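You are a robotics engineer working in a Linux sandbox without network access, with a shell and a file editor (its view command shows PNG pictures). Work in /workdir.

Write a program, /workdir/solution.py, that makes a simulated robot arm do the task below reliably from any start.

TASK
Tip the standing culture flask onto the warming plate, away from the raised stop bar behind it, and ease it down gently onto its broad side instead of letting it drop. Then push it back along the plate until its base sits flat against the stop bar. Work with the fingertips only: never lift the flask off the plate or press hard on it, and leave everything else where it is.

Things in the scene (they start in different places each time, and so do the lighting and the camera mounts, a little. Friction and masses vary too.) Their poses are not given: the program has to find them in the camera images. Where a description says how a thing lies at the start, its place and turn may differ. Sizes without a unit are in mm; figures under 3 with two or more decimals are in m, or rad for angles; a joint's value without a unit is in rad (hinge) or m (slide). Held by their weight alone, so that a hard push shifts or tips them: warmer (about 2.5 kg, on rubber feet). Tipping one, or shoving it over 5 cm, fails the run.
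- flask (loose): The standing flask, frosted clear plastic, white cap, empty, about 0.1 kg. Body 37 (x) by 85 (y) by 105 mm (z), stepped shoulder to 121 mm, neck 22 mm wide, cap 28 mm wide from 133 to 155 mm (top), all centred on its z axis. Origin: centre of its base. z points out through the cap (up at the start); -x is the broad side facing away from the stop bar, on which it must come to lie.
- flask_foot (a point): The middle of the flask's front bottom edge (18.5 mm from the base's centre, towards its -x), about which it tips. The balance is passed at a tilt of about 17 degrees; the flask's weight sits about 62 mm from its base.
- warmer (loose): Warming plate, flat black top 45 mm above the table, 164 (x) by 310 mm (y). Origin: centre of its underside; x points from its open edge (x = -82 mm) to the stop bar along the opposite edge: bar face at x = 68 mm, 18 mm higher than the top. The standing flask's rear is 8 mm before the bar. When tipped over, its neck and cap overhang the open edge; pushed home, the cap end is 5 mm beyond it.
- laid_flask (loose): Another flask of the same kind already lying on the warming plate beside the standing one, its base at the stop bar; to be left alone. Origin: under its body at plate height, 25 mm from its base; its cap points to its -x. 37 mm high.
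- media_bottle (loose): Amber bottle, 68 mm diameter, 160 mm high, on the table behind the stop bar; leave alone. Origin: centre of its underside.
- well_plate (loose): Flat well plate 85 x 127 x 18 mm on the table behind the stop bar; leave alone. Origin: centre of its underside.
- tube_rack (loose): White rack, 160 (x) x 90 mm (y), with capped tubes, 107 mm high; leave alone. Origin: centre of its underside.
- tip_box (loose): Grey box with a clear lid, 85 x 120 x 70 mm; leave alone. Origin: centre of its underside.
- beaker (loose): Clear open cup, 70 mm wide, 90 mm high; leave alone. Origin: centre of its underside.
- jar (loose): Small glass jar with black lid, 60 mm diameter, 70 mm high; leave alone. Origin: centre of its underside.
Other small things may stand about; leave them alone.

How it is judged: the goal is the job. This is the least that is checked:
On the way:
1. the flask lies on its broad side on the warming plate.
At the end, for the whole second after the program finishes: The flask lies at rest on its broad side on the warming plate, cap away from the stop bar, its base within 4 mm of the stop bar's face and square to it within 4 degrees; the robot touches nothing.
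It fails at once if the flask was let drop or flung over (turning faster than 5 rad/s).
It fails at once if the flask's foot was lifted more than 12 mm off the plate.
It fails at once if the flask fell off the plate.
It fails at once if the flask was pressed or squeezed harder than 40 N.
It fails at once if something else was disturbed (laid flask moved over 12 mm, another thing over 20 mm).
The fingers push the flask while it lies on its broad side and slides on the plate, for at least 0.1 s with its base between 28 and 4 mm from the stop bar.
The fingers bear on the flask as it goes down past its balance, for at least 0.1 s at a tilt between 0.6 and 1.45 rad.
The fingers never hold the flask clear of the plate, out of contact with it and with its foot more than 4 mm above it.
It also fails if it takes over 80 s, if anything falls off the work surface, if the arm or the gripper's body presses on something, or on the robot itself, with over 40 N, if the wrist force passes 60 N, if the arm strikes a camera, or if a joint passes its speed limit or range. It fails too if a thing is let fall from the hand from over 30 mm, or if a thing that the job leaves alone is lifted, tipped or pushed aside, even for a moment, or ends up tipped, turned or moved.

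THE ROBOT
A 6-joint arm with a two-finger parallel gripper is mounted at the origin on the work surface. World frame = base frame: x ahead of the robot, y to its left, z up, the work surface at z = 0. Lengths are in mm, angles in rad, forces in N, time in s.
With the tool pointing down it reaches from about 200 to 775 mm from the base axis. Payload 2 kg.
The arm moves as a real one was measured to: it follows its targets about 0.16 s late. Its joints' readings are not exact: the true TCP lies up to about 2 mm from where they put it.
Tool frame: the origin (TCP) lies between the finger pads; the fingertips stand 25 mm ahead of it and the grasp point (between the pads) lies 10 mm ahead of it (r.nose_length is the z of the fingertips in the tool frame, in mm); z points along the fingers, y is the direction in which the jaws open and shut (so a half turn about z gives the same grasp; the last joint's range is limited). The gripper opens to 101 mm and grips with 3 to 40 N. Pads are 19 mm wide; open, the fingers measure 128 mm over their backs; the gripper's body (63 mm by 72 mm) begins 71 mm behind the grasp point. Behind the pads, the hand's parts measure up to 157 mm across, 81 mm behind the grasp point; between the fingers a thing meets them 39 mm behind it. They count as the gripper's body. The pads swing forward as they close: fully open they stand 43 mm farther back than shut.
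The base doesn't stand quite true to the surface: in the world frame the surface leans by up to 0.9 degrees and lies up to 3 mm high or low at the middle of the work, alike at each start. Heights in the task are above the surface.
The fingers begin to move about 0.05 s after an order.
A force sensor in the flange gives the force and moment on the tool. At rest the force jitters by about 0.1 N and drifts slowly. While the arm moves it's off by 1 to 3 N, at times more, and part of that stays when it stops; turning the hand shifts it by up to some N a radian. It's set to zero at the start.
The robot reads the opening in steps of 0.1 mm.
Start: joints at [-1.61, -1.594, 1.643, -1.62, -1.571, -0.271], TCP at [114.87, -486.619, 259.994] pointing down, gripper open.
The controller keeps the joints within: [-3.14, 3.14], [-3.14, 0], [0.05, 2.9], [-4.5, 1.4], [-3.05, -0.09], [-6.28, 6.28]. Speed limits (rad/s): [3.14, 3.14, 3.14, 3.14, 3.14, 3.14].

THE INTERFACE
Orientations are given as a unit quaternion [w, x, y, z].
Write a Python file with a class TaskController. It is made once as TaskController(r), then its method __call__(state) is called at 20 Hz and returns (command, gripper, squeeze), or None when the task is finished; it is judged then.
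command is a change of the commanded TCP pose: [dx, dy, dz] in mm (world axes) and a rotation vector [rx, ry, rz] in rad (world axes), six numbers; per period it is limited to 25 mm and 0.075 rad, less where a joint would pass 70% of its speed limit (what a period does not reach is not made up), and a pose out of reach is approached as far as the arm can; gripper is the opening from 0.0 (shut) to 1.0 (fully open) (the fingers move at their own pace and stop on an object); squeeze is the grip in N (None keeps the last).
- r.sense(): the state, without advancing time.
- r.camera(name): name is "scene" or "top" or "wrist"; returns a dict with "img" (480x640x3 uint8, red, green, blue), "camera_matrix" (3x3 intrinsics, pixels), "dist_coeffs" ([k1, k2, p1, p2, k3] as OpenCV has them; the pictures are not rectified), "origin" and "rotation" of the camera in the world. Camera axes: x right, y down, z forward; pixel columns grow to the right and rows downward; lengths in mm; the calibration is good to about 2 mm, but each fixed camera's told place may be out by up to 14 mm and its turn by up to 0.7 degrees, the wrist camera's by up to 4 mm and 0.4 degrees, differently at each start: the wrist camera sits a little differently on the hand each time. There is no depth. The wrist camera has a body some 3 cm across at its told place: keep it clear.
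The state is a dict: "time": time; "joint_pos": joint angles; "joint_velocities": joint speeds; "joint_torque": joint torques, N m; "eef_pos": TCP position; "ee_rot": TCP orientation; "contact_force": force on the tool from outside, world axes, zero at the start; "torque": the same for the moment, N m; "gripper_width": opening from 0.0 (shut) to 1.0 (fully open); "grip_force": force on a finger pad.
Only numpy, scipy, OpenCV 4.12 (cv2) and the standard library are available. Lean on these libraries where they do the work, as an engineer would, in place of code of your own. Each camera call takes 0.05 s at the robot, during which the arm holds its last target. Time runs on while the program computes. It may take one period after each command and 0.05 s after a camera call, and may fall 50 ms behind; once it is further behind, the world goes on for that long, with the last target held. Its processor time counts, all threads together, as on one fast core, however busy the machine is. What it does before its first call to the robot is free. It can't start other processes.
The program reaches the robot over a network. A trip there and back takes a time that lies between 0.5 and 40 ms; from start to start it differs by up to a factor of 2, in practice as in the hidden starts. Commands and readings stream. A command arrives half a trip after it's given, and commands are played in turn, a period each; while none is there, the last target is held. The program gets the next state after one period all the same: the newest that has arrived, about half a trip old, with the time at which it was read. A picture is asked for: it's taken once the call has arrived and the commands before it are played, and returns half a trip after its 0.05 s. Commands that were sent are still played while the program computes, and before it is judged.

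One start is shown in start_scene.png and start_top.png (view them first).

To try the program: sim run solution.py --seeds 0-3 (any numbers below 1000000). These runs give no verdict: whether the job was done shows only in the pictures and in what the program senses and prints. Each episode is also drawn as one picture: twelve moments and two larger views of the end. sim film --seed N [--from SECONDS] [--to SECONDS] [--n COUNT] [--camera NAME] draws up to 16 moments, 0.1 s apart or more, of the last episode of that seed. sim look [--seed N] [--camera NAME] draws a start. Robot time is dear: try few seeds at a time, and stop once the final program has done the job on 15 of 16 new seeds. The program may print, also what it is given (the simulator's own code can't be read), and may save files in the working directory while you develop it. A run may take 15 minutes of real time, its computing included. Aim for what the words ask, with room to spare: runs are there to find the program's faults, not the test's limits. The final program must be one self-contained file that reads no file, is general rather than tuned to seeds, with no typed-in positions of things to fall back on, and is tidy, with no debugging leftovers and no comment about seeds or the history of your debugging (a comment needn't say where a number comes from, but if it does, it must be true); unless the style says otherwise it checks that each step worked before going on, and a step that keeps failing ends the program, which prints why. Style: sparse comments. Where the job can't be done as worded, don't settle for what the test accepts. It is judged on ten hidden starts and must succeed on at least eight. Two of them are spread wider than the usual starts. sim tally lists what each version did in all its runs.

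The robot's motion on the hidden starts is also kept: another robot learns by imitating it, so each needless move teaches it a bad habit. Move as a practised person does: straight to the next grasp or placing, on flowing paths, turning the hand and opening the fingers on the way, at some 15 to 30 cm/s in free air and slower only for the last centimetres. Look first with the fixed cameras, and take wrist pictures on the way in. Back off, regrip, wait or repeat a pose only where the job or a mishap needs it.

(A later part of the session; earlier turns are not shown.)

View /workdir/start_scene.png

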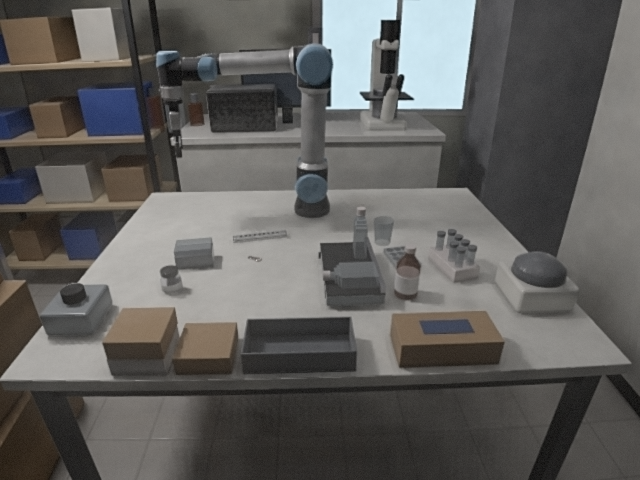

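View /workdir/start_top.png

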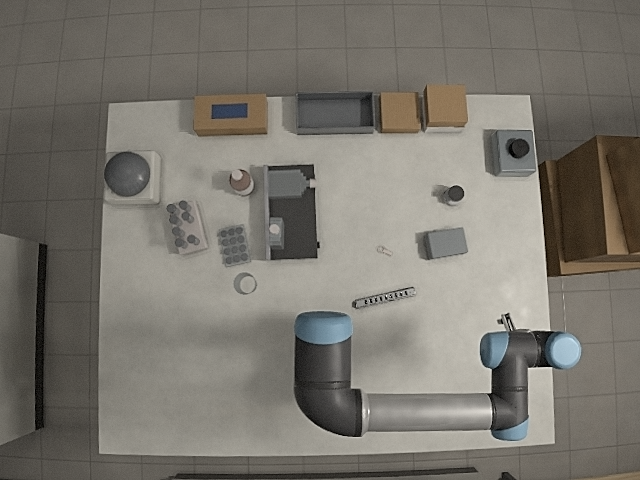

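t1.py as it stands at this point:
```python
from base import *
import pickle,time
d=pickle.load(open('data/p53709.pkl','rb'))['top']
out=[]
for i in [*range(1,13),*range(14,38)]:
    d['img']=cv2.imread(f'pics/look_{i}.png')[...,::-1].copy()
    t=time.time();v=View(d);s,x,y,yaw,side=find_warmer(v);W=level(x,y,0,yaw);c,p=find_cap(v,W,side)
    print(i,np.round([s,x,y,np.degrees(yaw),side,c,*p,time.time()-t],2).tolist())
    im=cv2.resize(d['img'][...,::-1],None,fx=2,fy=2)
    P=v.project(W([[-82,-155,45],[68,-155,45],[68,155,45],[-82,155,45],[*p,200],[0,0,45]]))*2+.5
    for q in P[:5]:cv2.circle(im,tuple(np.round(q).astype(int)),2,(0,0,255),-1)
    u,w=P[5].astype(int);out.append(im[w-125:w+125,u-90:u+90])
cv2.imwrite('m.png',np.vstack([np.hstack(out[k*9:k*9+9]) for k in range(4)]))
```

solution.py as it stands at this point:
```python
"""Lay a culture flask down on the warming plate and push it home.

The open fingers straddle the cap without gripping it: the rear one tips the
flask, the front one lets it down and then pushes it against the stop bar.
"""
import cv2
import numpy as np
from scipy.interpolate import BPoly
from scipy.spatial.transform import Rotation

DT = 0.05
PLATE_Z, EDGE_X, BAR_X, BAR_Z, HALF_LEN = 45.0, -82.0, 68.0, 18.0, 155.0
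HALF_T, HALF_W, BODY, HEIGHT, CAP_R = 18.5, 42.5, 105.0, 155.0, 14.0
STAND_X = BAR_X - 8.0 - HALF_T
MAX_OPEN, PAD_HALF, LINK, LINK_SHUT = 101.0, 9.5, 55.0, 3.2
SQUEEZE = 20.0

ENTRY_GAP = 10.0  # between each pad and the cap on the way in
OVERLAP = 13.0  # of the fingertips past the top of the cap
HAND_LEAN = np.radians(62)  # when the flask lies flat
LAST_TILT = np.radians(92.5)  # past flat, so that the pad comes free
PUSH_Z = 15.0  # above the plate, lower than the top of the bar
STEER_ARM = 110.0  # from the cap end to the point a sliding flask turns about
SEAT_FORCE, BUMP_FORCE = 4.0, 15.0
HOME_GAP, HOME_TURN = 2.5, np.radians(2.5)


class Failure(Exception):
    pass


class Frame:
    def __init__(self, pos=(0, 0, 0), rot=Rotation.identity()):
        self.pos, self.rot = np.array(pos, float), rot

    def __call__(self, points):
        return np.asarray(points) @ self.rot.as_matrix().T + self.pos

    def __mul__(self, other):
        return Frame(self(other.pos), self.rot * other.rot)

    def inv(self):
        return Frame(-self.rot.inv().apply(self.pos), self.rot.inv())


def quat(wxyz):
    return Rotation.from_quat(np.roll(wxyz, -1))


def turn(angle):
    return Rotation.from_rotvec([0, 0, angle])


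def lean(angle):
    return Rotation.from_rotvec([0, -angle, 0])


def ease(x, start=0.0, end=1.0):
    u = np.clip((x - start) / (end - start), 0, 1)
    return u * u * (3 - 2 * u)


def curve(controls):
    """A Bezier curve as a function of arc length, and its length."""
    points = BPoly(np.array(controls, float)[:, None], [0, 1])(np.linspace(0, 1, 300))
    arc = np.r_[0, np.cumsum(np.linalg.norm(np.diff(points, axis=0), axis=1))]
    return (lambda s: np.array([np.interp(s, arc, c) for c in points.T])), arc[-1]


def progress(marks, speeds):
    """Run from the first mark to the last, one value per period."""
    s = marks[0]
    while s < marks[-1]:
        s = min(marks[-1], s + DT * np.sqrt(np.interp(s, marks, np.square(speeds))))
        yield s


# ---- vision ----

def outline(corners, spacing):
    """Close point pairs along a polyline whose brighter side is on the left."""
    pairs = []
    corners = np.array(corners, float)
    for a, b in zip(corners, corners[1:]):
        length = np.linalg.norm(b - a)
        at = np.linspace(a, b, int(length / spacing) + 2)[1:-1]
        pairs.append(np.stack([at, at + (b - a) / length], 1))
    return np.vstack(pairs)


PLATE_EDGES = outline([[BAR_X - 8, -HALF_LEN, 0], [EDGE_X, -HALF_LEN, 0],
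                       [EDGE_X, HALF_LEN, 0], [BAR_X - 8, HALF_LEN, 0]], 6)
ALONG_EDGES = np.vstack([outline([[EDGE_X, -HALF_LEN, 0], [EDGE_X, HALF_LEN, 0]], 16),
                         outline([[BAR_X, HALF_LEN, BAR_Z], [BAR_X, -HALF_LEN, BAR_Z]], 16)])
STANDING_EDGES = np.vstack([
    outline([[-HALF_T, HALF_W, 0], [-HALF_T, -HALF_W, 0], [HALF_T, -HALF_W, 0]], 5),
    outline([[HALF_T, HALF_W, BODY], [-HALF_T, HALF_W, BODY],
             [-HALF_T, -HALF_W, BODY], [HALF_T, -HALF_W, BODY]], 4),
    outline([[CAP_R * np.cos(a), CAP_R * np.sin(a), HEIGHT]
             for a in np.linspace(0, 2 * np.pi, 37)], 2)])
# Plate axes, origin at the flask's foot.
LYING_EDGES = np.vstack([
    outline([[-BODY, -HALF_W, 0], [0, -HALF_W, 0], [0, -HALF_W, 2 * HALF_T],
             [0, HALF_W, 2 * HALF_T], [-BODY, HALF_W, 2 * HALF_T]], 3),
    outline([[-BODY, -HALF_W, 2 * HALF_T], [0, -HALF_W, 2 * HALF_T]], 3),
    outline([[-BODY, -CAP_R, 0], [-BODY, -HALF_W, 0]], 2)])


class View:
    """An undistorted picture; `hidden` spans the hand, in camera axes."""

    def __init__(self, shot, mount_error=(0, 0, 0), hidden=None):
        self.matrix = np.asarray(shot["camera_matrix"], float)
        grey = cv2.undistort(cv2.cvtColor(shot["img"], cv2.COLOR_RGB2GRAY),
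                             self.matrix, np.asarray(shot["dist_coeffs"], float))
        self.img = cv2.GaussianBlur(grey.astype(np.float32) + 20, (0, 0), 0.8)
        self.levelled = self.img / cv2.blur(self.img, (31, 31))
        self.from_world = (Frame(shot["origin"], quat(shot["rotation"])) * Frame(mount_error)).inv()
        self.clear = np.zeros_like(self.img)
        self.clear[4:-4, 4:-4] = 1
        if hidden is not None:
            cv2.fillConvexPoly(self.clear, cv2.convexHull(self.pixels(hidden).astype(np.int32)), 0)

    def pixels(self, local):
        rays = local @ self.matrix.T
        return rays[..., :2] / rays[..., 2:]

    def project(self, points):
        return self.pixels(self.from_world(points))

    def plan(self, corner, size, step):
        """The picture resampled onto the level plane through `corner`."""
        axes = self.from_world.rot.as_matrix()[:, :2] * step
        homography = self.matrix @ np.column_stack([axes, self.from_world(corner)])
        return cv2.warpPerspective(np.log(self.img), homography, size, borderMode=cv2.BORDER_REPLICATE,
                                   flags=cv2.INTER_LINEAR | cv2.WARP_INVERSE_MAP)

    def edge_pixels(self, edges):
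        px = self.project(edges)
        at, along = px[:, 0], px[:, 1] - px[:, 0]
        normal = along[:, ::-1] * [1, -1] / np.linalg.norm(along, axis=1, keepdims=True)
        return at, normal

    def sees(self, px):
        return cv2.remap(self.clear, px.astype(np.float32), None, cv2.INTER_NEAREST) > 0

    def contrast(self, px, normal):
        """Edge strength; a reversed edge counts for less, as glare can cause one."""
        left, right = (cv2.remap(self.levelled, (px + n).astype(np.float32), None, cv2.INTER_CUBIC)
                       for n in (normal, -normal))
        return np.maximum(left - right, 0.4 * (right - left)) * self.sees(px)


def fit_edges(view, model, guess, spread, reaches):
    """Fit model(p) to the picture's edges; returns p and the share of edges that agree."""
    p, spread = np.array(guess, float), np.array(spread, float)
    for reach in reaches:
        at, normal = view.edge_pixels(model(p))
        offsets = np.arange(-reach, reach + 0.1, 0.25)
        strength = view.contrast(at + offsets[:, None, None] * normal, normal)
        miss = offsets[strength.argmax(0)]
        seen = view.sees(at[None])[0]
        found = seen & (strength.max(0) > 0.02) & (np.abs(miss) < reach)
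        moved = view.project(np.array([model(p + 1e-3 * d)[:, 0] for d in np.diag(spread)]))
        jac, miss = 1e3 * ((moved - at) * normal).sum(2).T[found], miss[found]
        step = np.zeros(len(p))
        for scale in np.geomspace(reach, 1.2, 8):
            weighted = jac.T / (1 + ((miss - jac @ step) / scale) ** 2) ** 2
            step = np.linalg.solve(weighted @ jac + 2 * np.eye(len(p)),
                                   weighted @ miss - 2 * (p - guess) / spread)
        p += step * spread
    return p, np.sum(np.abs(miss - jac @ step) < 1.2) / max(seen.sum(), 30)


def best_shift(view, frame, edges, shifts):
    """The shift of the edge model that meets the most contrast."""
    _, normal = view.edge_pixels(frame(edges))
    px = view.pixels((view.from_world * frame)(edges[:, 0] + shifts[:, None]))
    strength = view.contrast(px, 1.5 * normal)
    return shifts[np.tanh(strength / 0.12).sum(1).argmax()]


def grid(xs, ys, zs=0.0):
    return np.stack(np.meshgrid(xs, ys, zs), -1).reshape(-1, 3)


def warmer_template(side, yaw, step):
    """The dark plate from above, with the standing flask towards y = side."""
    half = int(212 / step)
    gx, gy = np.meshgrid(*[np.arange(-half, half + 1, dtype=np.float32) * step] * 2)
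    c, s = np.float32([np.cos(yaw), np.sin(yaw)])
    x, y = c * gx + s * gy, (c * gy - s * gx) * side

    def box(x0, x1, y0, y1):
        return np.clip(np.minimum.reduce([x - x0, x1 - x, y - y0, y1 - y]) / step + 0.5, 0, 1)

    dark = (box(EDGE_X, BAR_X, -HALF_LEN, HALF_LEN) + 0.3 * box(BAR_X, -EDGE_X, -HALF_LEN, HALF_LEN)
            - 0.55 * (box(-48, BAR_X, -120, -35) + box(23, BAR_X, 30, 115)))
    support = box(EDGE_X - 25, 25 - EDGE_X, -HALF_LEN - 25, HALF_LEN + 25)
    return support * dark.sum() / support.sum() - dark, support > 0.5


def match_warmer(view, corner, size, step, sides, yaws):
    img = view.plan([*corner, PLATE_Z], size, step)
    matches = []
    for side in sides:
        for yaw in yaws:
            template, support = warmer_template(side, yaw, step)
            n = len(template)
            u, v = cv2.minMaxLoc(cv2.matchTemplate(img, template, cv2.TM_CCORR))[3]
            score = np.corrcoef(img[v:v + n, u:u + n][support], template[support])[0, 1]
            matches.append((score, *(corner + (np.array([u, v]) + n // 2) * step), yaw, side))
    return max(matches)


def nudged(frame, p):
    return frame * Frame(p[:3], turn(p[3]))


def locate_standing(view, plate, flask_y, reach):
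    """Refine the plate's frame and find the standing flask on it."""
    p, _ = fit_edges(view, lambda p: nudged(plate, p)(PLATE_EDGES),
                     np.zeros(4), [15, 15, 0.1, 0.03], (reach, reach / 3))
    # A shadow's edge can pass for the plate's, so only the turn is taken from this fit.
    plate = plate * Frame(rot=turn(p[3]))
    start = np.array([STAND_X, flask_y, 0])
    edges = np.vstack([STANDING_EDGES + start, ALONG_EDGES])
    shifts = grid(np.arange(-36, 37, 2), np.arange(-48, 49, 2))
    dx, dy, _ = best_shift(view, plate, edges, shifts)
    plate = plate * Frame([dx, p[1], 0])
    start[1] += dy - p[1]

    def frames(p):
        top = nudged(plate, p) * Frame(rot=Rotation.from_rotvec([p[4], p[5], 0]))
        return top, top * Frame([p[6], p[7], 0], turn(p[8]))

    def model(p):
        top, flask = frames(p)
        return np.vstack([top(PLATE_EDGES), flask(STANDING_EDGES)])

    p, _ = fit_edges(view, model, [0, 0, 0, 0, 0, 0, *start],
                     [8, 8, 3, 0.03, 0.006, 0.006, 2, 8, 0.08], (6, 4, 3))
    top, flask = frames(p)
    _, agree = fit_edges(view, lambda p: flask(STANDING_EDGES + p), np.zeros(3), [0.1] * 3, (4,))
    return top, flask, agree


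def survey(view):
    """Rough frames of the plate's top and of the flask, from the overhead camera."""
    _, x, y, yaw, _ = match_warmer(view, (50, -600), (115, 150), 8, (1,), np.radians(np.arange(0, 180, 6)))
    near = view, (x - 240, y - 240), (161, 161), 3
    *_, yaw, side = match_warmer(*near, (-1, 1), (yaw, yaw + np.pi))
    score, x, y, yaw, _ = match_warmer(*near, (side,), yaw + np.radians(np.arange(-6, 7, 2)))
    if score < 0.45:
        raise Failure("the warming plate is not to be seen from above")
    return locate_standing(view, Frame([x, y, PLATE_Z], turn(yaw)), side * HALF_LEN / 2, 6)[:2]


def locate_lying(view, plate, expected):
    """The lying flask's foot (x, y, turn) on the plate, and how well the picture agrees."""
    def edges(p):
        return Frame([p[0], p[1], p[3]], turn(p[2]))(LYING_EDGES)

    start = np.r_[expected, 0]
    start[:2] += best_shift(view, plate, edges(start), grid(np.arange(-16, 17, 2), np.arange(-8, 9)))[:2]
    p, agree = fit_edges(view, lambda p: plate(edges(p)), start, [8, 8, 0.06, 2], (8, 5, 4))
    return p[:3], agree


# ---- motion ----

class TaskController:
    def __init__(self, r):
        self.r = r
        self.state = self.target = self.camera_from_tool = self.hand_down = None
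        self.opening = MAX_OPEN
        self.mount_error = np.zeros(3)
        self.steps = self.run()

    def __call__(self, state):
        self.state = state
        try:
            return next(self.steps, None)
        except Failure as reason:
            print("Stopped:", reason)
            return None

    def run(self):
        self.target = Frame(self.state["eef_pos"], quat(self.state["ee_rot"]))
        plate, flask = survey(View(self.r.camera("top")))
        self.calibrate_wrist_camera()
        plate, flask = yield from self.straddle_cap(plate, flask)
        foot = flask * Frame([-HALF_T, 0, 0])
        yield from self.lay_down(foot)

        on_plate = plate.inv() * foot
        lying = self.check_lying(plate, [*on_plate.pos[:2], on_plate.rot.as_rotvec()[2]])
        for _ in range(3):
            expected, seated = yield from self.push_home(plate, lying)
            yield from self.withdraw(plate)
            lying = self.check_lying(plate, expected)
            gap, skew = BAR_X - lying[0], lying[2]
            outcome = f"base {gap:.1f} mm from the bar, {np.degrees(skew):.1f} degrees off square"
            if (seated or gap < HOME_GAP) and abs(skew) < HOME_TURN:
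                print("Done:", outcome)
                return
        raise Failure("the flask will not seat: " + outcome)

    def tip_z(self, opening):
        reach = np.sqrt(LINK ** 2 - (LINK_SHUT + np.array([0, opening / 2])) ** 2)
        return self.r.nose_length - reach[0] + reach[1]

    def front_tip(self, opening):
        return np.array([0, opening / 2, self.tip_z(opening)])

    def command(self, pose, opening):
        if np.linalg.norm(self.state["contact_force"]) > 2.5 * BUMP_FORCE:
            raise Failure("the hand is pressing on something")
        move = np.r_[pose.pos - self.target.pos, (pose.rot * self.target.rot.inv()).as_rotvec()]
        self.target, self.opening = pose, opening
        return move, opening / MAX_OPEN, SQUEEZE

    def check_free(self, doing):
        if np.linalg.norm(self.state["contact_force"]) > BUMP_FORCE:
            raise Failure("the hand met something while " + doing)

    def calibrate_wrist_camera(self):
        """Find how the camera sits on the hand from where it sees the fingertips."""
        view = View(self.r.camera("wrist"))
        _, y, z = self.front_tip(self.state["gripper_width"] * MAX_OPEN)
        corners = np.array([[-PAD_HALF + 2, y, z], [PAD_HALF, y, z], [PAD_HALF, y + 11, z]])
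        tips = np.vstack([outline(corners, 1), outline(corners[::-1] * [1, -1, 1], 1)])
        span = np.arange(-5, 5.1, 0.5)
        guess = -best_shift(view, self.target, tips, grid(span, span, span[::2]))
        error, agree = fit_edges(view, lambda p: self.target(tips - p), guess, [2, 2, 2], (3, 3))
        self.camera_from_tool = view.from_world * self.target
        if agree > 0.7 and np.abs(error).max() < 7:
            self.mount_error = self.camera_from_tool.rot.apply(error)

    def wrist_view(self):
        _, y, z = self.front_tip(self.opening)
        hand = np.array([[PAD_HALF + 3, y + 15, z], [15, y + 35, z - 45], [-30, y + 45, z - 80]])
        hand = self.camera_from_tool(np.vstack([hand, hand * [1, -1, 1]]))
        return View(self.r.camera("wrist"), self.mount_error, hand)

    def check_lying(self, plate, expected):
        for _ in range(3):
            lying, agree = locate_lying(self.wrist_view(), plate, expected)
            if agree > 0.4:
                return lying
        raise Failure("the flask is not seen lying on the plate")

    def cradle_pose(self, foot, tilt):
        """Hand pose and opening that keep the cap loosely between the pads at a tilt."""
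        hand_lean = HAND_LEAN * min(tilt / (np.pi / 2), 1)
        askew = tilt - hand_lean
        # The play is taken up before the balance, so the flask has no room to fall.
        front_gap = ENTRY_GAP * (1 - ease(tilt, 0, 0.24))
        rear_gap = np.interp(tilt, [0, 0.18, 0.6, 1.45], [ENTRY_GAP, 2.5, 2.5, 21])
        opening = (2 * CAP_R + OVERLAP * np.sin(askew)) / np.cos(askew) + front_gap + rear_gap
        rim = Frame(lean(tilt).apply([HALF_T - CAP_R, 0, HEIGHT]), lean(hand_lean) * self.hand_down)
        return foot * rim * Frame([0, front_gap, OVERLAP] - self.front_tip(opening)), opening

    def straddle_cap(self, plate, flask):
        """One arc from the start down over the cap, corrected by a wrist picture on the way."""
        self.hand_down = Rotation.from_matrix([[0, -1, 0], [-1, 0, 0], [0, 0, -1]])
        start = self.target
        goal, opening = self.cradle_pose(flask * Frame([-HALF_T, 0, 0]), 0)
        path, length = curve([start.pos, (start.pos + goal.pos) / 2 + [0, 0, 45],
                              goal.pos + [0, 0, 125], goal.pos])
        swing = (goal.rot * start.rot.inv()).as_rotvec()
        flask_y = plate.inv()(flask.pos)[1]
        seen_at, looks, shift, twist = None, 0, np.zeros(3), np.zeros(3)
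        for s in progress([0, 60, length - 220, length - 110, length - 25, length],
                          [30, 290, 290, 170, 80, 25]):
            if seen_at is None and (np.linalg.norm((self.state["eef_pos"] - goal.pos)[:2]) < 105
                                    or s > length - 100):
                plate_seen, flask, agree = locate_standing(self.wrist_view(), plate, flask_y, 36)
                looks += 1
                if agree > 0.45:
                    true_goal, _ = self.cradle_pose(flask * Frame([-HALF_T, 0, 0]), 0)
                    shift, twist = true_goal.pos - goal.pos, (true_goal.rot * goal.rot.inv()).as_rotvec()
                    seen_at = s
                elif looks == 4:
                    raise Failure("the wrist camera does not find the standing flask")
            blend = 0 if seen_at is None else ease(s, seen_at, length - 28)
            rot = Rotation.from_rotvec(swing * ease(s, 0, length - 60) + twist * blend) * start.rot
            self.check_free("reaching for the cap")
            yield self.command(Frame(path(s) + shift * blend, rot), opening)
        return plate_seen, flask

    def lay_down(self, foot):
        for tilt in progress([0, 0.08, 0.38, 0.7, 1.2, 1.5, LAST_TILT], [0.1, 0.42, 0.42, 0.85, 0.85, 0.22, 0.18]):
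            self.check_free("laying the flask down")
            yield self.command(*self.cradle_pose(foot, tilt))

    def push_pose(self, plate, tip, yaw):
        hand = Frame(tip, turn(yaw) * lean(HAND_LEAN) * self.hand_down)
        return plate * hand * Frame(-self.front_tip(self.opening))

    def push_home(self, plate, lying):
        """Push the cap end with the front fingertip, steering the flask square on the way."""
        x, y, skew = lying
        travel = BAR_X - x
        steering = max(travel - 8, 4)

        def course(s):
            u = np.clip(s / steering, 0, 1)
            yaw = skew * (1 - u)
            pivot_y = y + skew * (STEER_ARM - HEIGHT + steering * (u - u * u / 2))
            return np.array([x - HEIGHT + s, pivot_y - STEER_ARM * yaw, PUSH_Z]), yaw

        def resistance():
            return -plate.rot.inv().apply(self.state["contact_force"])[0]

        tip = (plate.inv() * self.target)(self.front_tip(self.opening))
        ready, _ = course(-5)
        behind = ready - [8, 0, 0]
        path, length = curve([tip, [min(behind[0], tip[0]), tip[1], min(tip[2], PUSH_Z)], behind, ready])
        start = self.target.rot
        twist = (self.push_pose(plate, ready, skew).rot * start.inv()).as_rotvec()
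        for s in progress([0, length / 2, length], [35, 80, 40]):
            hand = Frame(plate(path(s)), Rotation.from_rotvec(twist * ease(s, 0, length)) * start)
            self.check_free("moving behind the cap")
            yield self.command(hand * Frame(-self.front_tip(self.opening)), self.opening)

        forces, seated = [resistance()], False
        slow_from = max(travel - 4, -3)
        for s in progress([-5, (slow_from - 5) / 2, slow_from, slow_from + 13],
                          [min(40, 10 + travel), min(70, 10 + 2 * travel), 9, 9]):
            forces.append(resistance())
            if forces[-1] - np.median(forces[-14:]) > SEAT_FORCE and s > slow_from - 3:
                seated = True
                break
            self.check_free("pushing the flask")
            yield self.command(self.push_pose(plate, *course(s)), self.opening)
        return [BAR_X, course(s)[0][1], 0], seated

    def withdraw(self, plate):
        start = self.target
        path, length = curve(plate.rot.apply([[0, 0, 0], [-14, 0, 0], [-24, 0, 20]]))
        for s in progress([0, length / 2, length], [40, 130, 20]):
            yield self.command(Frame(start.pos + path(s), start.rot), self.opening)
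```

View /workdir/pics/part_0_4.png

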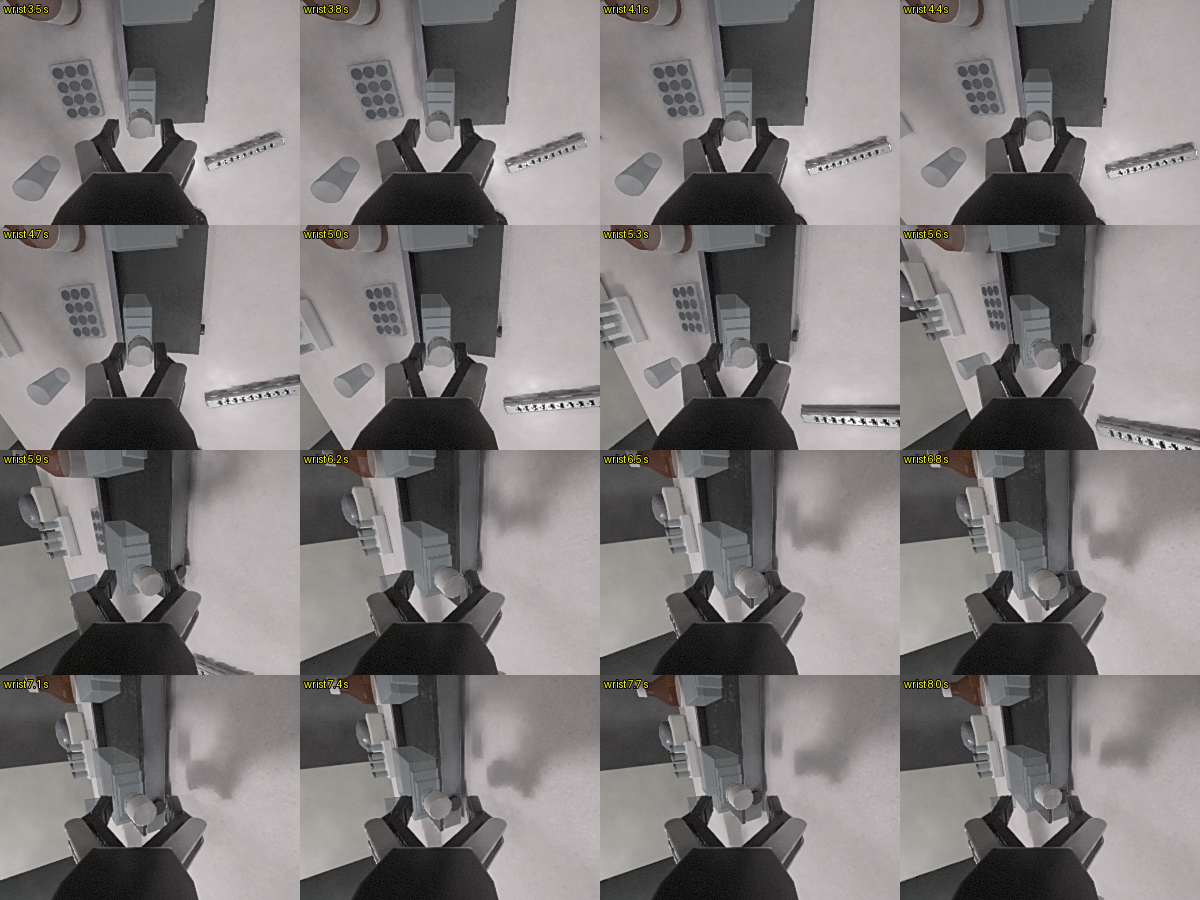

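```bash
cd /workdir; python3 - <<'E'
s=open('solution.py').read()
def rep(a,b):
    global s
    assert a in s,a
    s=s.replace(a,b)
def between(a,b,new):
    global s
    i=s.index(a);j=s.index(b,i) if b else len(s);s=s[:i]+new+s[j:]
rep('''        self.img = cv2.GaussianBlur(grey.astype(np.float32) + 20, (0, 0), 0.8)
        self.levelled = self.img / cv2.blur(self.img, (31, 31))
''','''        self.img = cv2.GaussianBlur(np.log(grey.astype(np.float32) + 20), (0, 0), 0.8)
''')
rep("np.log(self.img),","self.img,");rep("self.levelled","self.img")
rep('import cv2\n','from collections import deque\n\nimport cv2\n')
rep('OVERLAP = 13.0','OVERLAP = 15.0');rep('np.radians(92.5)','np.radians(96)')
rep('SEAT_FORCE, BUMP_FORCE = 4.0, 15.0','PAD_TOUCH, PAD_SEATED = 0.02, 1.2\nBUMP_FORCE, ABORT_FORCE = 18.0, 35.0')
rep('2.5 * BUMP_FORCE','ABORT_FORCE')
between('# Plate axes, origin','class View','\n\n')
between('def locate_lying','# ---- motion','''def lying_edges(eye):
    """The lying flask's outline as seen from `eye`; plate axes, origin at its foot."""
    def z(side_in_sight):
        return 0 if side_in_sight else 2 * HALF_T

    right, left, base = z(eye[1] < -HALF_W), z(eye[1] > HALF_W), z(eye[0] > 0)
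    lines = [[[-BODY - 16, -17, right], [-BODY + 3, -HALF_W, right], [0, -HALF_W, right]],
             [[0, -HALF_W, base], [0, HALF_W, base]],
             [[0, HALF_W, left], [-BODY + 3, HALF_W, left], [-BODY - 16, 17, left]]]
    return np.vstack([outline(line, 3) for line in lines])


def locate_lying(view, plate, expected):
    """The lying flask's foot (x, y, turn) on the plate, and how well the picture agrees."""
    span = np.arange(-8, 9)
    rim = np.vstack([PLATE_EDGES, ALONG_EDGES])
    plate = plate * Frame(best_shift(view, plate, rim, grid(span, span)))
    p, _ = fit_edges(view, lambda p: nudged(plate, p)(rim), np.zeros(4), [3, 3, 0.1, 0.008], (2, 2))
    plate = nudged(plate, p)

    start = np.array(expected, float)
    edges = lying_edges((view.from_world * plate).inv().pos - [*start[:2], 0])

    def placed(p):
        return Frame([p[0], p[1], 0], turn(p[2]))(edges)

    start[:2] += best_shift(view, plate, placed(start), grid(np.arange(-30, 21, 2), 2 * span))[:2]
    return fit_edges(view, lambda p: plate(placed(p)), start, [8, 8, 0.15], (3, 2, 2))


''')
between('class TaskController','    def tip_z','''class TaskController:
    def __init__(self, r):
        self.r = r
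        self.state = self.target = self.camera_from_tool = None
        self.opening = MAX_OPEN
        self.finger_orders = deque(maxlen=3)  # delayed, as the arm lags more than the fingers
        self.mount_error = np.zeros(3)
        self.steps = self.run()

    def __call__(self, state):
        self.state = state
        try:
            return next(self.steps, None)
        except Failure as reason:
            print("Stopped:", reason)
            return None

    def run(self):
        self.target = self.hand()
        plate, flask = survey(View(self.r.camera("top")))
        flask_from_above = flask.pos
        self.calibrate_wrist_camera()

        for attempt in range(ATTEMPTS):
            if attempt:
                yield from self.back_off(flask)
            plate, flask = yield from self.straddle_cap(plate, flask)
            landing_tip = yield from self.lay_down(flask)
            if landing_tip is not None:
                break
        else:
            raise Failure("the flask does not come over onto the fingertip")

        plate_from_above = Frame(flask_from_above - flask.pos) * plate
        foot = plate.inv() * flask * FOOT
        lying = self.check_lying(plate_from_above, [*foot.pos[:2], foot.rot.as_rotvec()[2]])
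        # Where the pad left the cap gives the plate's height better than the cameras do.
        tip = plate.inv()(landing_tip)
        rim_z = tip[2] + (tip[0] - lying[0] + HEIGHT) / np.tan(HAND_LEAN)
        plate = plate * Frame([0, 0, np.clip(rim_z - HALF_T + CAP_R, -5, 5)])

        for _ in range(ATTEMPTS):
            expected, seated = yield from self.push_home(plate, lying)
            yield from self.withdraw(plate)
            lying = self.check_lying(plate_from_above, expected)
            gap, skew = BAR_X - lying[0], lying[2]
            outcome = f"base seen {gap:.1f} mm from the bar, {np.degrees(skew):.1f} degrees off square"
            if seated and gap < HOME_GAP and abs(skew) < HOME_TURN:
                print("Done:", outcome)
                return
        raise Failure("the flask will not seat: " + outcome)

    def hand(self):
        return Frame(self.state["eef_pos"], quat(self.state["ee_rot"]))

''')
rep('''        return move, opening / MAX_OPEN, SQUEEZE''','''        self.finger_orders.append(opening / MAX_OPEN)
        return move, self.finger_orders[0], SQUEEZE''')
rep('HOME_GAP, HOME_TURN = 2.5, np.radians(2.5)','HOME_GAP, HOME_TURN = 4.0, np.radians(2.5)\nATTEMPTS = 3')
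rep('# ---- motion ----\n','''# ---- motion ----

FOOT = Frame([-HALF_T, 0, 0])
HAND_DOWN = Rotation.from_matrix([[0, -1, 0], [-1, 0, 0], [0, 0, -1]])

''')
between('        if agree > 0.7 and','    def wrist_view','''        if agree > 0.7:
            # The fingertips tell little about the error along the line of sight.
            sight = [0, 0, z] - self.camera_from_tool.inv().pos
            self.mount_error = self.camera_from_tool.rot.apply(error - sight * (sight @ error) / (sight @ sight))

''')
between('    def check_lying','        """Hand pose','''    def check_lying(self, plate, expected):
        for _ in range(ATTEMPTS):
            lying, agree = locate_lying(View(self.r.camera("top")), plate, expected)
            if agree > 0.45:
                return lying
        raise Failure("the flask is not seen lying on the plate")

    def cradle_pose(self, flask, tilt):
''')
rep('return foot * rim','return flask * FOOT * rim')
between('    def straddle_cap','    def push_pose','''    def straddle_cap(self, plate, flask):
        """One arc down over the cap, corrected by a wrist picture on the way."""
        start = self.target
        goal, opening = self.cradle_pose(flask, 0)
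        path, length = curve([start.pos, (start.pos + goal.pos) / 2 + [0, 0, 45],
                              goal.pos + [0, 0, 125], goal.pos])
        swing = (goal.rot * start.rot.inv()).as_rotvec()
        marks = np.linspace(0, length, 100)
        speeds = np.minimum(np.sqrt(900 + 1400 * marks),
                            np.interp(length - marks, [0, 25, 110, 220], [30, 80, 170, 290]))
        flask_y = plate.inv()(flask.pos)[1]
        seen_at, looks, shift, twist = None, 0, np.zeros(3), np.zeros(3)
        for s in progress(marks, speeds):
            in_sight = np.linalg.norm((self.hand().pos - goal.pos)[:2]) < 105 or s > length - 100
            if seen_at is None and in_sight:
                plate_seen, flask, agree = locate_standing(self.wrist_view(), plate, flask_y, 36)
                looks += 1
                if agree > 0.52:
                    true_goal, _ = self.cradle_pose(flask, 0)
                    shift, twist = true_goal.pos - goal.pos, (true_goal.rot * goal.rot.inv()).as_rotvec()
                    seen_at = s
                elif looks == ATTEMPTS:
                    raise Failure("the wrist camera does not find the standing flask")
            blend = 0 if seen_at is None else ease(s, seen_at, length - 28)
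            rot = Rotation.from_rotvec(swing * ease(s, 0, length - 60) + twist * blend) * start.rot
            self.check_free("reaching for the cap")
            yield self.command(Frame(path(s) + shift * blend, rot), opening)
        return plate_seen, flask

    def back_off(self, flask):
        """Rise to where the wrist camera sees the standing flask again."""
        start = self.target
        goal, opening = self.cradle_pose(flask * Frame([-110, 0, 70]), 0)
        swing = (goal.rot * start.rot.inv()).as_rotvec()
        for u in ease(np.arange(1, 24), 0, 20):
            yield self.command(Frame(start.pos + u * (goal.pos - start.pos),
                                     Rotation.from_rotvec(u * swing) * start.rot), opening)

    def lay_down(self, flask):
        """Returns where the front fingertip last bore the flask, or None if it never did."""
        bearing_tip = None
        for tilt in progress([0, 0.08, 0.38, 0.7, 1.2, 1.5, LAST_TILT],
                             [0.1, 0.42, 0.42, 0.85, 0.85, 0.22, 0.16]):
            if tilt > 0.65 and self.state["grip_force"] > PAD_TOUCH:
                bearing_tip = self.hand()(self.front_tip(self.state["gripper_width"] * MAX_OPEN))
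            elif tilt > (1.0 if bearing_tip is None else np.pi / 2):
                break
            self.check_free("laying the flask down")
            yield self.command(*self.cradle_pose(flask, tilt))
        return bearing_tip

''')
s=s.replace('self.hand_down','HAND_DOWN')
between('        def resistance','        tip = (plate.inv() * self.target)','')
between('        forces, seated','    def withdraw','''        slow_from = max(travel - 3, -3)
        for s in progress([-5, (slow_from - 5) / 2, slow_from, slow_from + 12],
                          [min(35, 10 + abs(travel)), min(65, 10 + 2 * abs(travel)), 6, 6]):
            seated = s > slow_from - 2 and self.state["grip_force"] > PAD_SEATED
            if seated:
                break
            self.check_free("pushing the flask")
            yield self.command(self.push_pose(plate, *course(s)), self.opening)
        return [BAR_X, course(s)[0][1], 0], seated

''')
open('solution.py','w').write(s)
E
cat > t6.py <<'E'
from solution import *
import pickle,time
np.set_printoptions(precision=1,suppress=True,linewidth=200)
d=pickle.load(open('data/p53709.pkl','rb'))['top']
for i in [*range(1,13),*range(14,38)]:
    d['img']=cv2.imread(f'pics/look_{i}.png')[...,::-1].copy()
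    v=View(d);P,F=survey(v);r=P.inv()*F;t=time.process_time()
    p,a=locate_lying(v,P,[68,-np.sign(r.pos[1])*80,0]);t=time.process_time()-t
    print(i,np.degrees(P.rot.as_rotvec()[2:]),r.pos,p*[1,1,57.3],round(a,2),'empty',round(locate_lying(v,P,[23,r.pos[1],0])[1],2),round(t,3))
E
OMP_NUM_THREADS=1 python3 t6.py
```

```text
1 [76.6] [39.8 77.8  0. ] [ 78.1 -71.6  -0.8] 0.61 empty 0.56 0.01
2 [90.3] [41.9 68.6  0. ] [ 68.3 -77.6  -0.4] 0.7 empty 0.55 0.01
3 [76.3] [40.2 78.1  0. ] [ 75.4 -73.5  -0. ] 0.81 empty 0.51 0.01
4 [83.6] [ 41.  -75.5   0. ] [66.9 86.9  0.1] 0.9 empty 0.39 0.01
5 [84.9] [ 41.2 -69.2   0. ] [66.3 68.   0.2] 0.97 empty 0.51 0.01
6 [79.3] [42.3 74.   0. ] [ 67.1 -68.2  -0.3] 0.6 empty 0.47 0.01
7 [95.7] [ 38.8 -74.7   0. ] [77.5 76.2  0. ] 0.82 empty 0.68 0.01
8 [98.7] [ 39.2 -65.    0. ] [68.2 72.8 -0.3] 0.96 empty 0.39 0.01
9 [77.7] [40.5 90.2  0. ] [ 67.5 -83.8  -0.5] 0.97 empty 0.67 0.01
10 [75.8] [ 39.9 -63.    0. ] [73.6 80.1  0.7] 0.77 empty 0.41 0.01
11 [79.6] [39.2 82.8  0. ] [ 76.1 -84.3   0.3] 0.84 empty 0.41 0.01
12 [82.8] [40.9 88.6  0. ] [ 65.3 -64.7  -0.2] 0.64 empty 0.45 0.01
14 [98.2] [ 40.5 -72.   -0. ] [67.  77.3 -0.3] 1.0 empty 0.25 0.009
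15 [75.1] [ 40.5 -82.4   0. ] [75.1 83.8 -0.4] 0.84 empty 0.59 0.01
16 [86.1] [41.1 81.2  0. ] [ 67.8 -86.5   0.1] 0.89 empty 0.47 0.01
17 [84.3] [ 41.5 -75.3   0. ] [79.9 65.1 -0.1] 0.8 empty 0.41 0.009
18 [75.6] [ 40.7 -70.2  -0. ] [66.8 68.4 -0.1] 0.86 empty 0.53 0.009
19 [76.4] [ 39.3 -69.6  -0. ] [76.8 83.1  0.8] 0.83 empty 0.49 0.01
20 [89.8] [ 39.  -79.9   0. ] [77.3 76.   0. ] 0.8 empty 0.62 0.009
21 [78.2] [ 41.6 -66.5   0. ] [66.1 77.7 -0.1] 0.91 empty 0.52 0.01
22 [94.3] [ 42.1 -66.5   0. ] [69.3 75.2 -0.3] 0.73 empty 0.51 0.01
23 [76.9] [40.2 75.6  0. ] [ 76.2 -68.8  -0.7] 0.68 empty 0.42 0.009
24 [88.] [41. 83.  0.] [ 67.4 -74.5  -0.5] 0.54 empty 0.47 0.009
25 [87.1] [39.9 68.2  0. ] [ 66.8 -95.2  -0.7] 0.66 empty 0.29 0.01
26 [93.8] [ 39.1 -68.6   0. ] [60.6 68.4  0.6] 0.91 empty 0.56 0.01
27 [83.] [40.1 85.1  0. ] [ 70.7 -83.   -8.7] 0.59 empty 0.66 0.01
28 [75.3] [40.5 80.8  0. ] [ 75.4 -85.5   0.4] 0.61 empty 0.43 0.01
29 [83.6] [43.1 71.6  0. ] [ 68.8 -87.3   0.2] 0.74 empty 0.57 0.01
30 [93.3] [ 40.4 -68.4   0. ] [67.3 73.3 -1.4] 0.88 empty 0.37 0.01
31 [87.7] [37.6 72.4  0. ] [ 66.7 -86.5  -0.9] 0.93 empty 0.47 0.01
32 [85.5] [ 42.4 -63.9  -0. ] [67.3 73.9  0.1] 0.89 empty 0.47 0.009
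33 [80.7] [41.5 81.   0. ] [ 67. -79.  -0.] 0.93 empty 0.48 0.009
34 [92.3] [ 38.5 -70.9   0. ] [76.1 82.6  0.3] 0.8 empty 0.34 0.01
35 [103.1] [ 41.5 -85.6   0. ] [63.5 85.1  0. ] 0.94 empty 0.59 0.009
36 [86.] [39.1 67.9  0. ] [ 71.5 -88.9  -8. ] 0.55 empty 0.41 0.01
37 [96.] [41.5 66.   0. ] [ 67.7 -78.2  -0. ] 0.96 empty 0.5 0.009
```

```bash
cd /workdir; cat > ed.py <<'E'
s=open('solution.py').read()
def rep(a,b):
    global s
    assert a in s,a
    s=s.replace(a,b)
def between(a,b,new):
    global s
    i=s.index(a);j=s.index(b,i) if b else len(s);s=s[:i]+new+s[j:]
def save(): open('solution.py','w').write(s)
E
python3 - <<'E'
from ed import *
between('def lying_edges','def locate_lying','''def lying_edges(eye, with_base):
    """The lying flask's outline as seen from `eye`; plate axes, origin at its foot."""
    side = np.array([[-121, -11], [-121, -20], [-113, -20], [-113, -31],
                     [-BODY, -31], [-BODY, -HALF_W], [0, -HALF_W]])
    corners = np.vstack([side, side[::-1] * [1, -1]])
    cap = [[-133, -CAP_R], [-133, CAP_R], [-HEIGHT, CAP_R], [-HEIGHT, -CAP_R], [-133, -CAP_R]]
    edges = [outline([[*corner, HALF_T + 5] for corner in cap], 3)]
    for a, b in zip(corners, corners[1:]):
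        if with_base or min(a[0], b[0]) < 0:
            z = 0 if np.linalg.det([b - a, eye[:2] - a]) < 0 else 2 * HALF_T
            edges.append(outline([[*a, z], [*b, z]], 1.5 if a[0] == b[0] < 0 else 3))
    return np.vstack(edges)


''')
rep("[*start[:2], 0])","[*start[:2], 0], start[0] < BAR_X - 20)")
rep("def fit_edges(view, model, guess, spread, reaches):","def fit_edges(view, model, guess, spread, reaches, faintest=0.02):")
rep("> 0.02) &","> faintest) &")
rep("[8, 8, 0.15], (3, 2, 2))","[8, 8, 0.15], (2, 1.5, 2), faintest=0.07)")
rep("[[0, 0, 0], [-14, 0, 0], [-24, 0, 20]]","[[0, 0, 0], [-25, 0, 0], [-45, 0, 30]]")
rep("[40, 130, 20]","[40, 160, 20]")
save()
E
OMP_NUM_THREADS=1 python3 t6.py
```

```text
1 [76.6] [39.8 77.8  0. ] [ 67.6 -71.4  -0.6] 0.65 empty 0.28 0.012
2 [90.3] [41.9 68.6  0. ] [ 67.  -77.3  -0.3] 0.75 empty 0.29 0.012
3 [76.3] [40.2 78.1  0. ] [ 66.4 -73.4  -0. ] 0.9 empty 0.22 0.012
4 [83.6] [ 41.  -75.5   0. ] [66.  86.5 -0.5] 0.97 empty 0.3 0.012
5 [84.9] [ 41.2 -69.2   0. ] [67.4 67.7 -0.2] 0.95 empty 0.23 0.011
6 [79.3] [42.3 74.   0. ] [ 68.5 -68.4  -0.2] 0.53 empty 0.3 0.011
7 [95.7] [ 38.8 -74.7   0. ] [65.7 76.1 -0.2] 0.92 empty 0.22 0.011
8 [98.7] [ 39.2 -65.    0. ] [66.9 72.6 -0.9] 0.92 empty 0.23 0.011
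9 [77.7] [40.5 90.2  0. ] [ 66.3 -83.9  -0.9] 0.93 empty 0.43 0.01
10 [75.8] [ 39.9 -63.    0. ] [65.7 79.5  0. ] 0.88 empty 0.19 0.011
11 [79.6] [39.2 82.8  0. ] [ 65.1 -85.   -1. ] 0.78 empty 0.1 0.011
12 [82.8] [40.9 88.6  0. ] [ 68.3 -64.9  -0.1] 0.62 empty 0.22 0.01
14 [98.2] [ 40.5 -72.   -0. ] [65.9 77.1 -0.2] 0.92 empty 0.17 0.01
15 [75.1] [ 40.5 -82.4   0. ] [67.6 83.1 -0.9] 0.9 empty 0.29 0.011
16 [86.1] [41.1 81.2  0. ] [ 66.4 -86.7  -0.3] 0.81 empty 0.16 0.013
17 [84.3] [ 41.5 -75.3   0. ] [67.4 64.9 -0.5] 0.95 empty 0.27 0.011
18 [75.6] [ 40.7 -70.2  -0. ] [66.1 68.5  0. ] 0.93 empty 0.28 0.012
19 [76.4] [ 39.3 -69.6  -0. ] [65.9 82.2 -0.5] 0.87 empty 0.22 0.011
20 [89.8] [ 39.  -79.9   0. ] [66.1 76.  -0.2] 0.93 empty 0.42 0.011
21 [78.2] [ 41.6 -66.5   0. ] [68.3 77.2 -0.7] 0.95 empty 0.31 0.012
22 [94.3] [ 42.1 -66.5   0. ] [67.3 76.  -0.5] 0.73 empty 0.33 0.013
23 [76.9] [40.2 75.6  0. ] [ 68.8 -66.8   0.1] 0.58 empty 0.27 0.011
24 [88.] [41. 83.  0.] [ 66.5 -74.5  -0.6] 0.59 empty 0.22 0.011
25 [87.1] [39.9 68.2  0. ] [ 66.7 -81.7  -0. ] 0.67 empty 0.18 0.01
26 [93.8] [ 39.1 -68.6   0. ] [66.2 68.1 -0. ] 0.92 empty 0.15 0.011
27 [83.] [40.1 85.1  0. ] [ 66.9 -69.4  -0.2] 0.71 empty 0.22 0.012
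28 [75.3] [40.5 80.8  0. ] [ 67.4 -78.6   0.3] 0.61 empty 0.16 0.011
29 [83.6] [43.1 71.6  0. ] [ 67.1 -87.6  -0.2] 0.73 empty 0.14 0.011
30 [93.3] [ 40.4 -68.4   0. ] [66.1 75.6 -0.4] 0.71 empty 0.14 0.011
31 [87.7] [37.6 72.4  0. ] [ 65.5 -86.3  -0.7] 0.89 empty 0.17 0.011
32 [85.5] [ 42.4 -63.9  -0. ] [68.2 73.1 -1.1] 0.84 empty 0.31 0.011
33 [80.7] [41.5 81.   0. ] [ 67.9 -79.4  -0.5] 0.91 empty 0.31 0.011
34 [92.3] [ 38.5 -70.9   0. ] [66.3 81.9 -0.7] 0.89 empty 0.11 0.011
35 [103.1] [ 41.5 -85.6   0. ] [66.8 84.9 -0.3] 0.88 empty 0.28 0.01
36 [86.] [39.1 67.9  0. ] [ 66.2 -76.9  -0.5] 0.49 empty 0.18 0.011
37 [96.] [41.5 66.   0. ] [ 67.2 -78.5  -0.5] 0.86 empty 0.24 0.011
```

```bash
cd /workdir; sed -i 's/if agree > 0.45:/if agree > 0.4:/' solution.py; cat >> hook.py <<'E'
    def push_home(s,plate,lying):
        print('push plate z',plate.pos[2].round(1));_LOG['plate']=_fr(plate);n=len(_LOG['st'])
        o=yield from super().push_home(plate,lying)
        def tip(st): return (plate.inv()*Frame(st['eef_pos'],quat(st['ee_rot'])))(s.front_tip(st['gripper_width']*101))
        S=[a[0] for a in _LOG['st'][n:] if a[0]['grip_force']>.02]
        Ld=[a[0] for a in _LOG['st'] if a[3]=='lay_down'];B=[i for i,a in enumerate(Ld) if a['grip_force']>.02]
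        print('lay pad:',''.join('.' if a['grip_force']<.005 else str(min(9,int(a['grip_force']*10))) for a in Ld))
        print('overlap at landing',(tip(Ld[B[-1]])[0]-lying[0]+155).round(1),'vz',((tip(Ld[B[-1]])-tip(Ld[B[-1]-1]))[2]*20).round(0),'touch x',(tip(S[0])[0]+155).round(1),'seat x',(tip(S[-1])[0]+155).round(1),'slide N',np.median([a['grip_force'] for a in S]).round(2))
        return o
E
cat solution.py hook.py > dev.py; for s in 21 36 26; do sim run dev.py --seeds $s; done
```

```text
seed 21: ran (18.17 s)
  peaks (forces smoothed over 0.04 s; joint_speed as a share of its limit): {'wrist_N': 8.25, 'joint_speed': 0.24}
  printed:
    stand [572.  128.2  46.9] [78.  -0.2 -0. ] [ 42.7 -66.7   0. ] -2.5 agree 0.55
    stand [555.7 111.8  44.1] [78.7 -0.1 -0.2] [ 42.4 -65.3   0. ] -3.5 agree 0.84
    lying exp [ 23.9 -64.2  -3.5] got [ 21.9 -65.   -4.2] agree 0.55
    push plate z 48.1
    lay pad: .........1000...000000...00000000000000001111111111111111111111
    overlap at landing 15.6 vz -31.0 touch x 26.7 seat x 69.9 slide N 0.6
    lying exp [ 68.  -63.1   0. ] got [ 68.  -71.2  -3. ] agree 0.68
    push plate z 48.1
    lay pad: .........1000...000000...00000000000000001111111111111111111111
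    overlap at landing -30.5 vz -31.0 touch x 69.7 seat x 69.8 slide N 0.48
    lying exp [ 68.  -68.3   0. ] got [ 66.4 -71.5  -2.5] agree 0.65
    push plate z 48.1
    lay pad: .........1000...000000...00000000000000001111111111111111111111
    overlap at landing -29.0 vz -31.0 touch x 69.4 seat x 69.5 slide N 0.68
    lying exp [ 68.  -69.6   0. ] got [ 66.9 -71.5  -2. ] agree 0.65
    Done: base seen 1.1 mm from the bar, -2.0 degrees off square
    log 36993 mount [-0.7 -0.1 -0. ] t 16.79
seed 21 drawn, picture: /workdir/pics/film_6_21.png
1 run
seed 36: ran (11.45 s)
  peaks (forces smoothed over 0.04 s; joint_speed as a share of its limit): {'wrist_N': 5.7, 'joint_speed': 0.27}
  printed:
    stand [529.2  50.   45.4] [87.3  0.1  0.2] [41.7 66.4  0. ] 3.0 agree 0.82
    stand [534.8  55.3  42.2] [87.7 -0.3  0.3] [41.9 67.5  0. ] 3.6 agree 0.93
    lying exp [23.5 66.4  3.6] got [23.7 63.5  2.3] agree 0.7
    push plate z 46.9
    lay pad: .........200.....0000.....000000000011111111111111111111111111
    overlap at landing 13.4 vz -32.0 touch x 23.7 seat x 67.4 slide N 0.25
    lying exp [68.  62.4  0. ] got [67.1 63.2  0.6] agree 0.91
    Done: base seen 0.9 mm from the bar, 0.6 degrees off square
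    log 20623 mount [-2.2  0.4 -0.3] t 10.06
seed 36 drawn, picture: /workdir/pics/film_7_36.png
1 run
seed 26: ran (11.19 s)
  peaks (forces smoothed over 0.04 s; joint_speed as a share of its limit): {'wrist_N': 4.95, 'joint_speed': 0.22}
  printed:
    stand [ 450.6 -126.4   42.7] [95.5  0.   0.1] [ 39.8 -74.   -0. ] -2.2 agree 0.62
    stand [ 444.4 -133.8   44.9] [96.7 -0.   0.2] [  38.9 -101.8    0. ] -3.2 agree 0.49
    stand [ 470.  -132.5   41.7] [96.4  0.2  0.2] [ 41.2 -74.8   0. ] -3.1 agree 0.93
    lying exp [ 22.7 -73.8  -3.1] got [ 22.2 -72.7  -2.4] agree 0.65
    push plate z 45.4
    lay pad: ..........00000..0000...100000000111111111111111111111111111111
    overlap at landing 14.0 vz -31.0 touch x 23.9 seat x 66.8 slide N 0.19
    lying exp [ 68.  -71.6   0. ] got [ 67.4 -72.9  -1.3] agree 0.83
    Done: base seen 0.6 mm from the bar, -1.3 degrees off square
    log 12792 mount [ 0.1 -3.8  0.8] t 9.79
seed 26 drawn, picture: /workdir/pics/film_8_26.png
1 run
```

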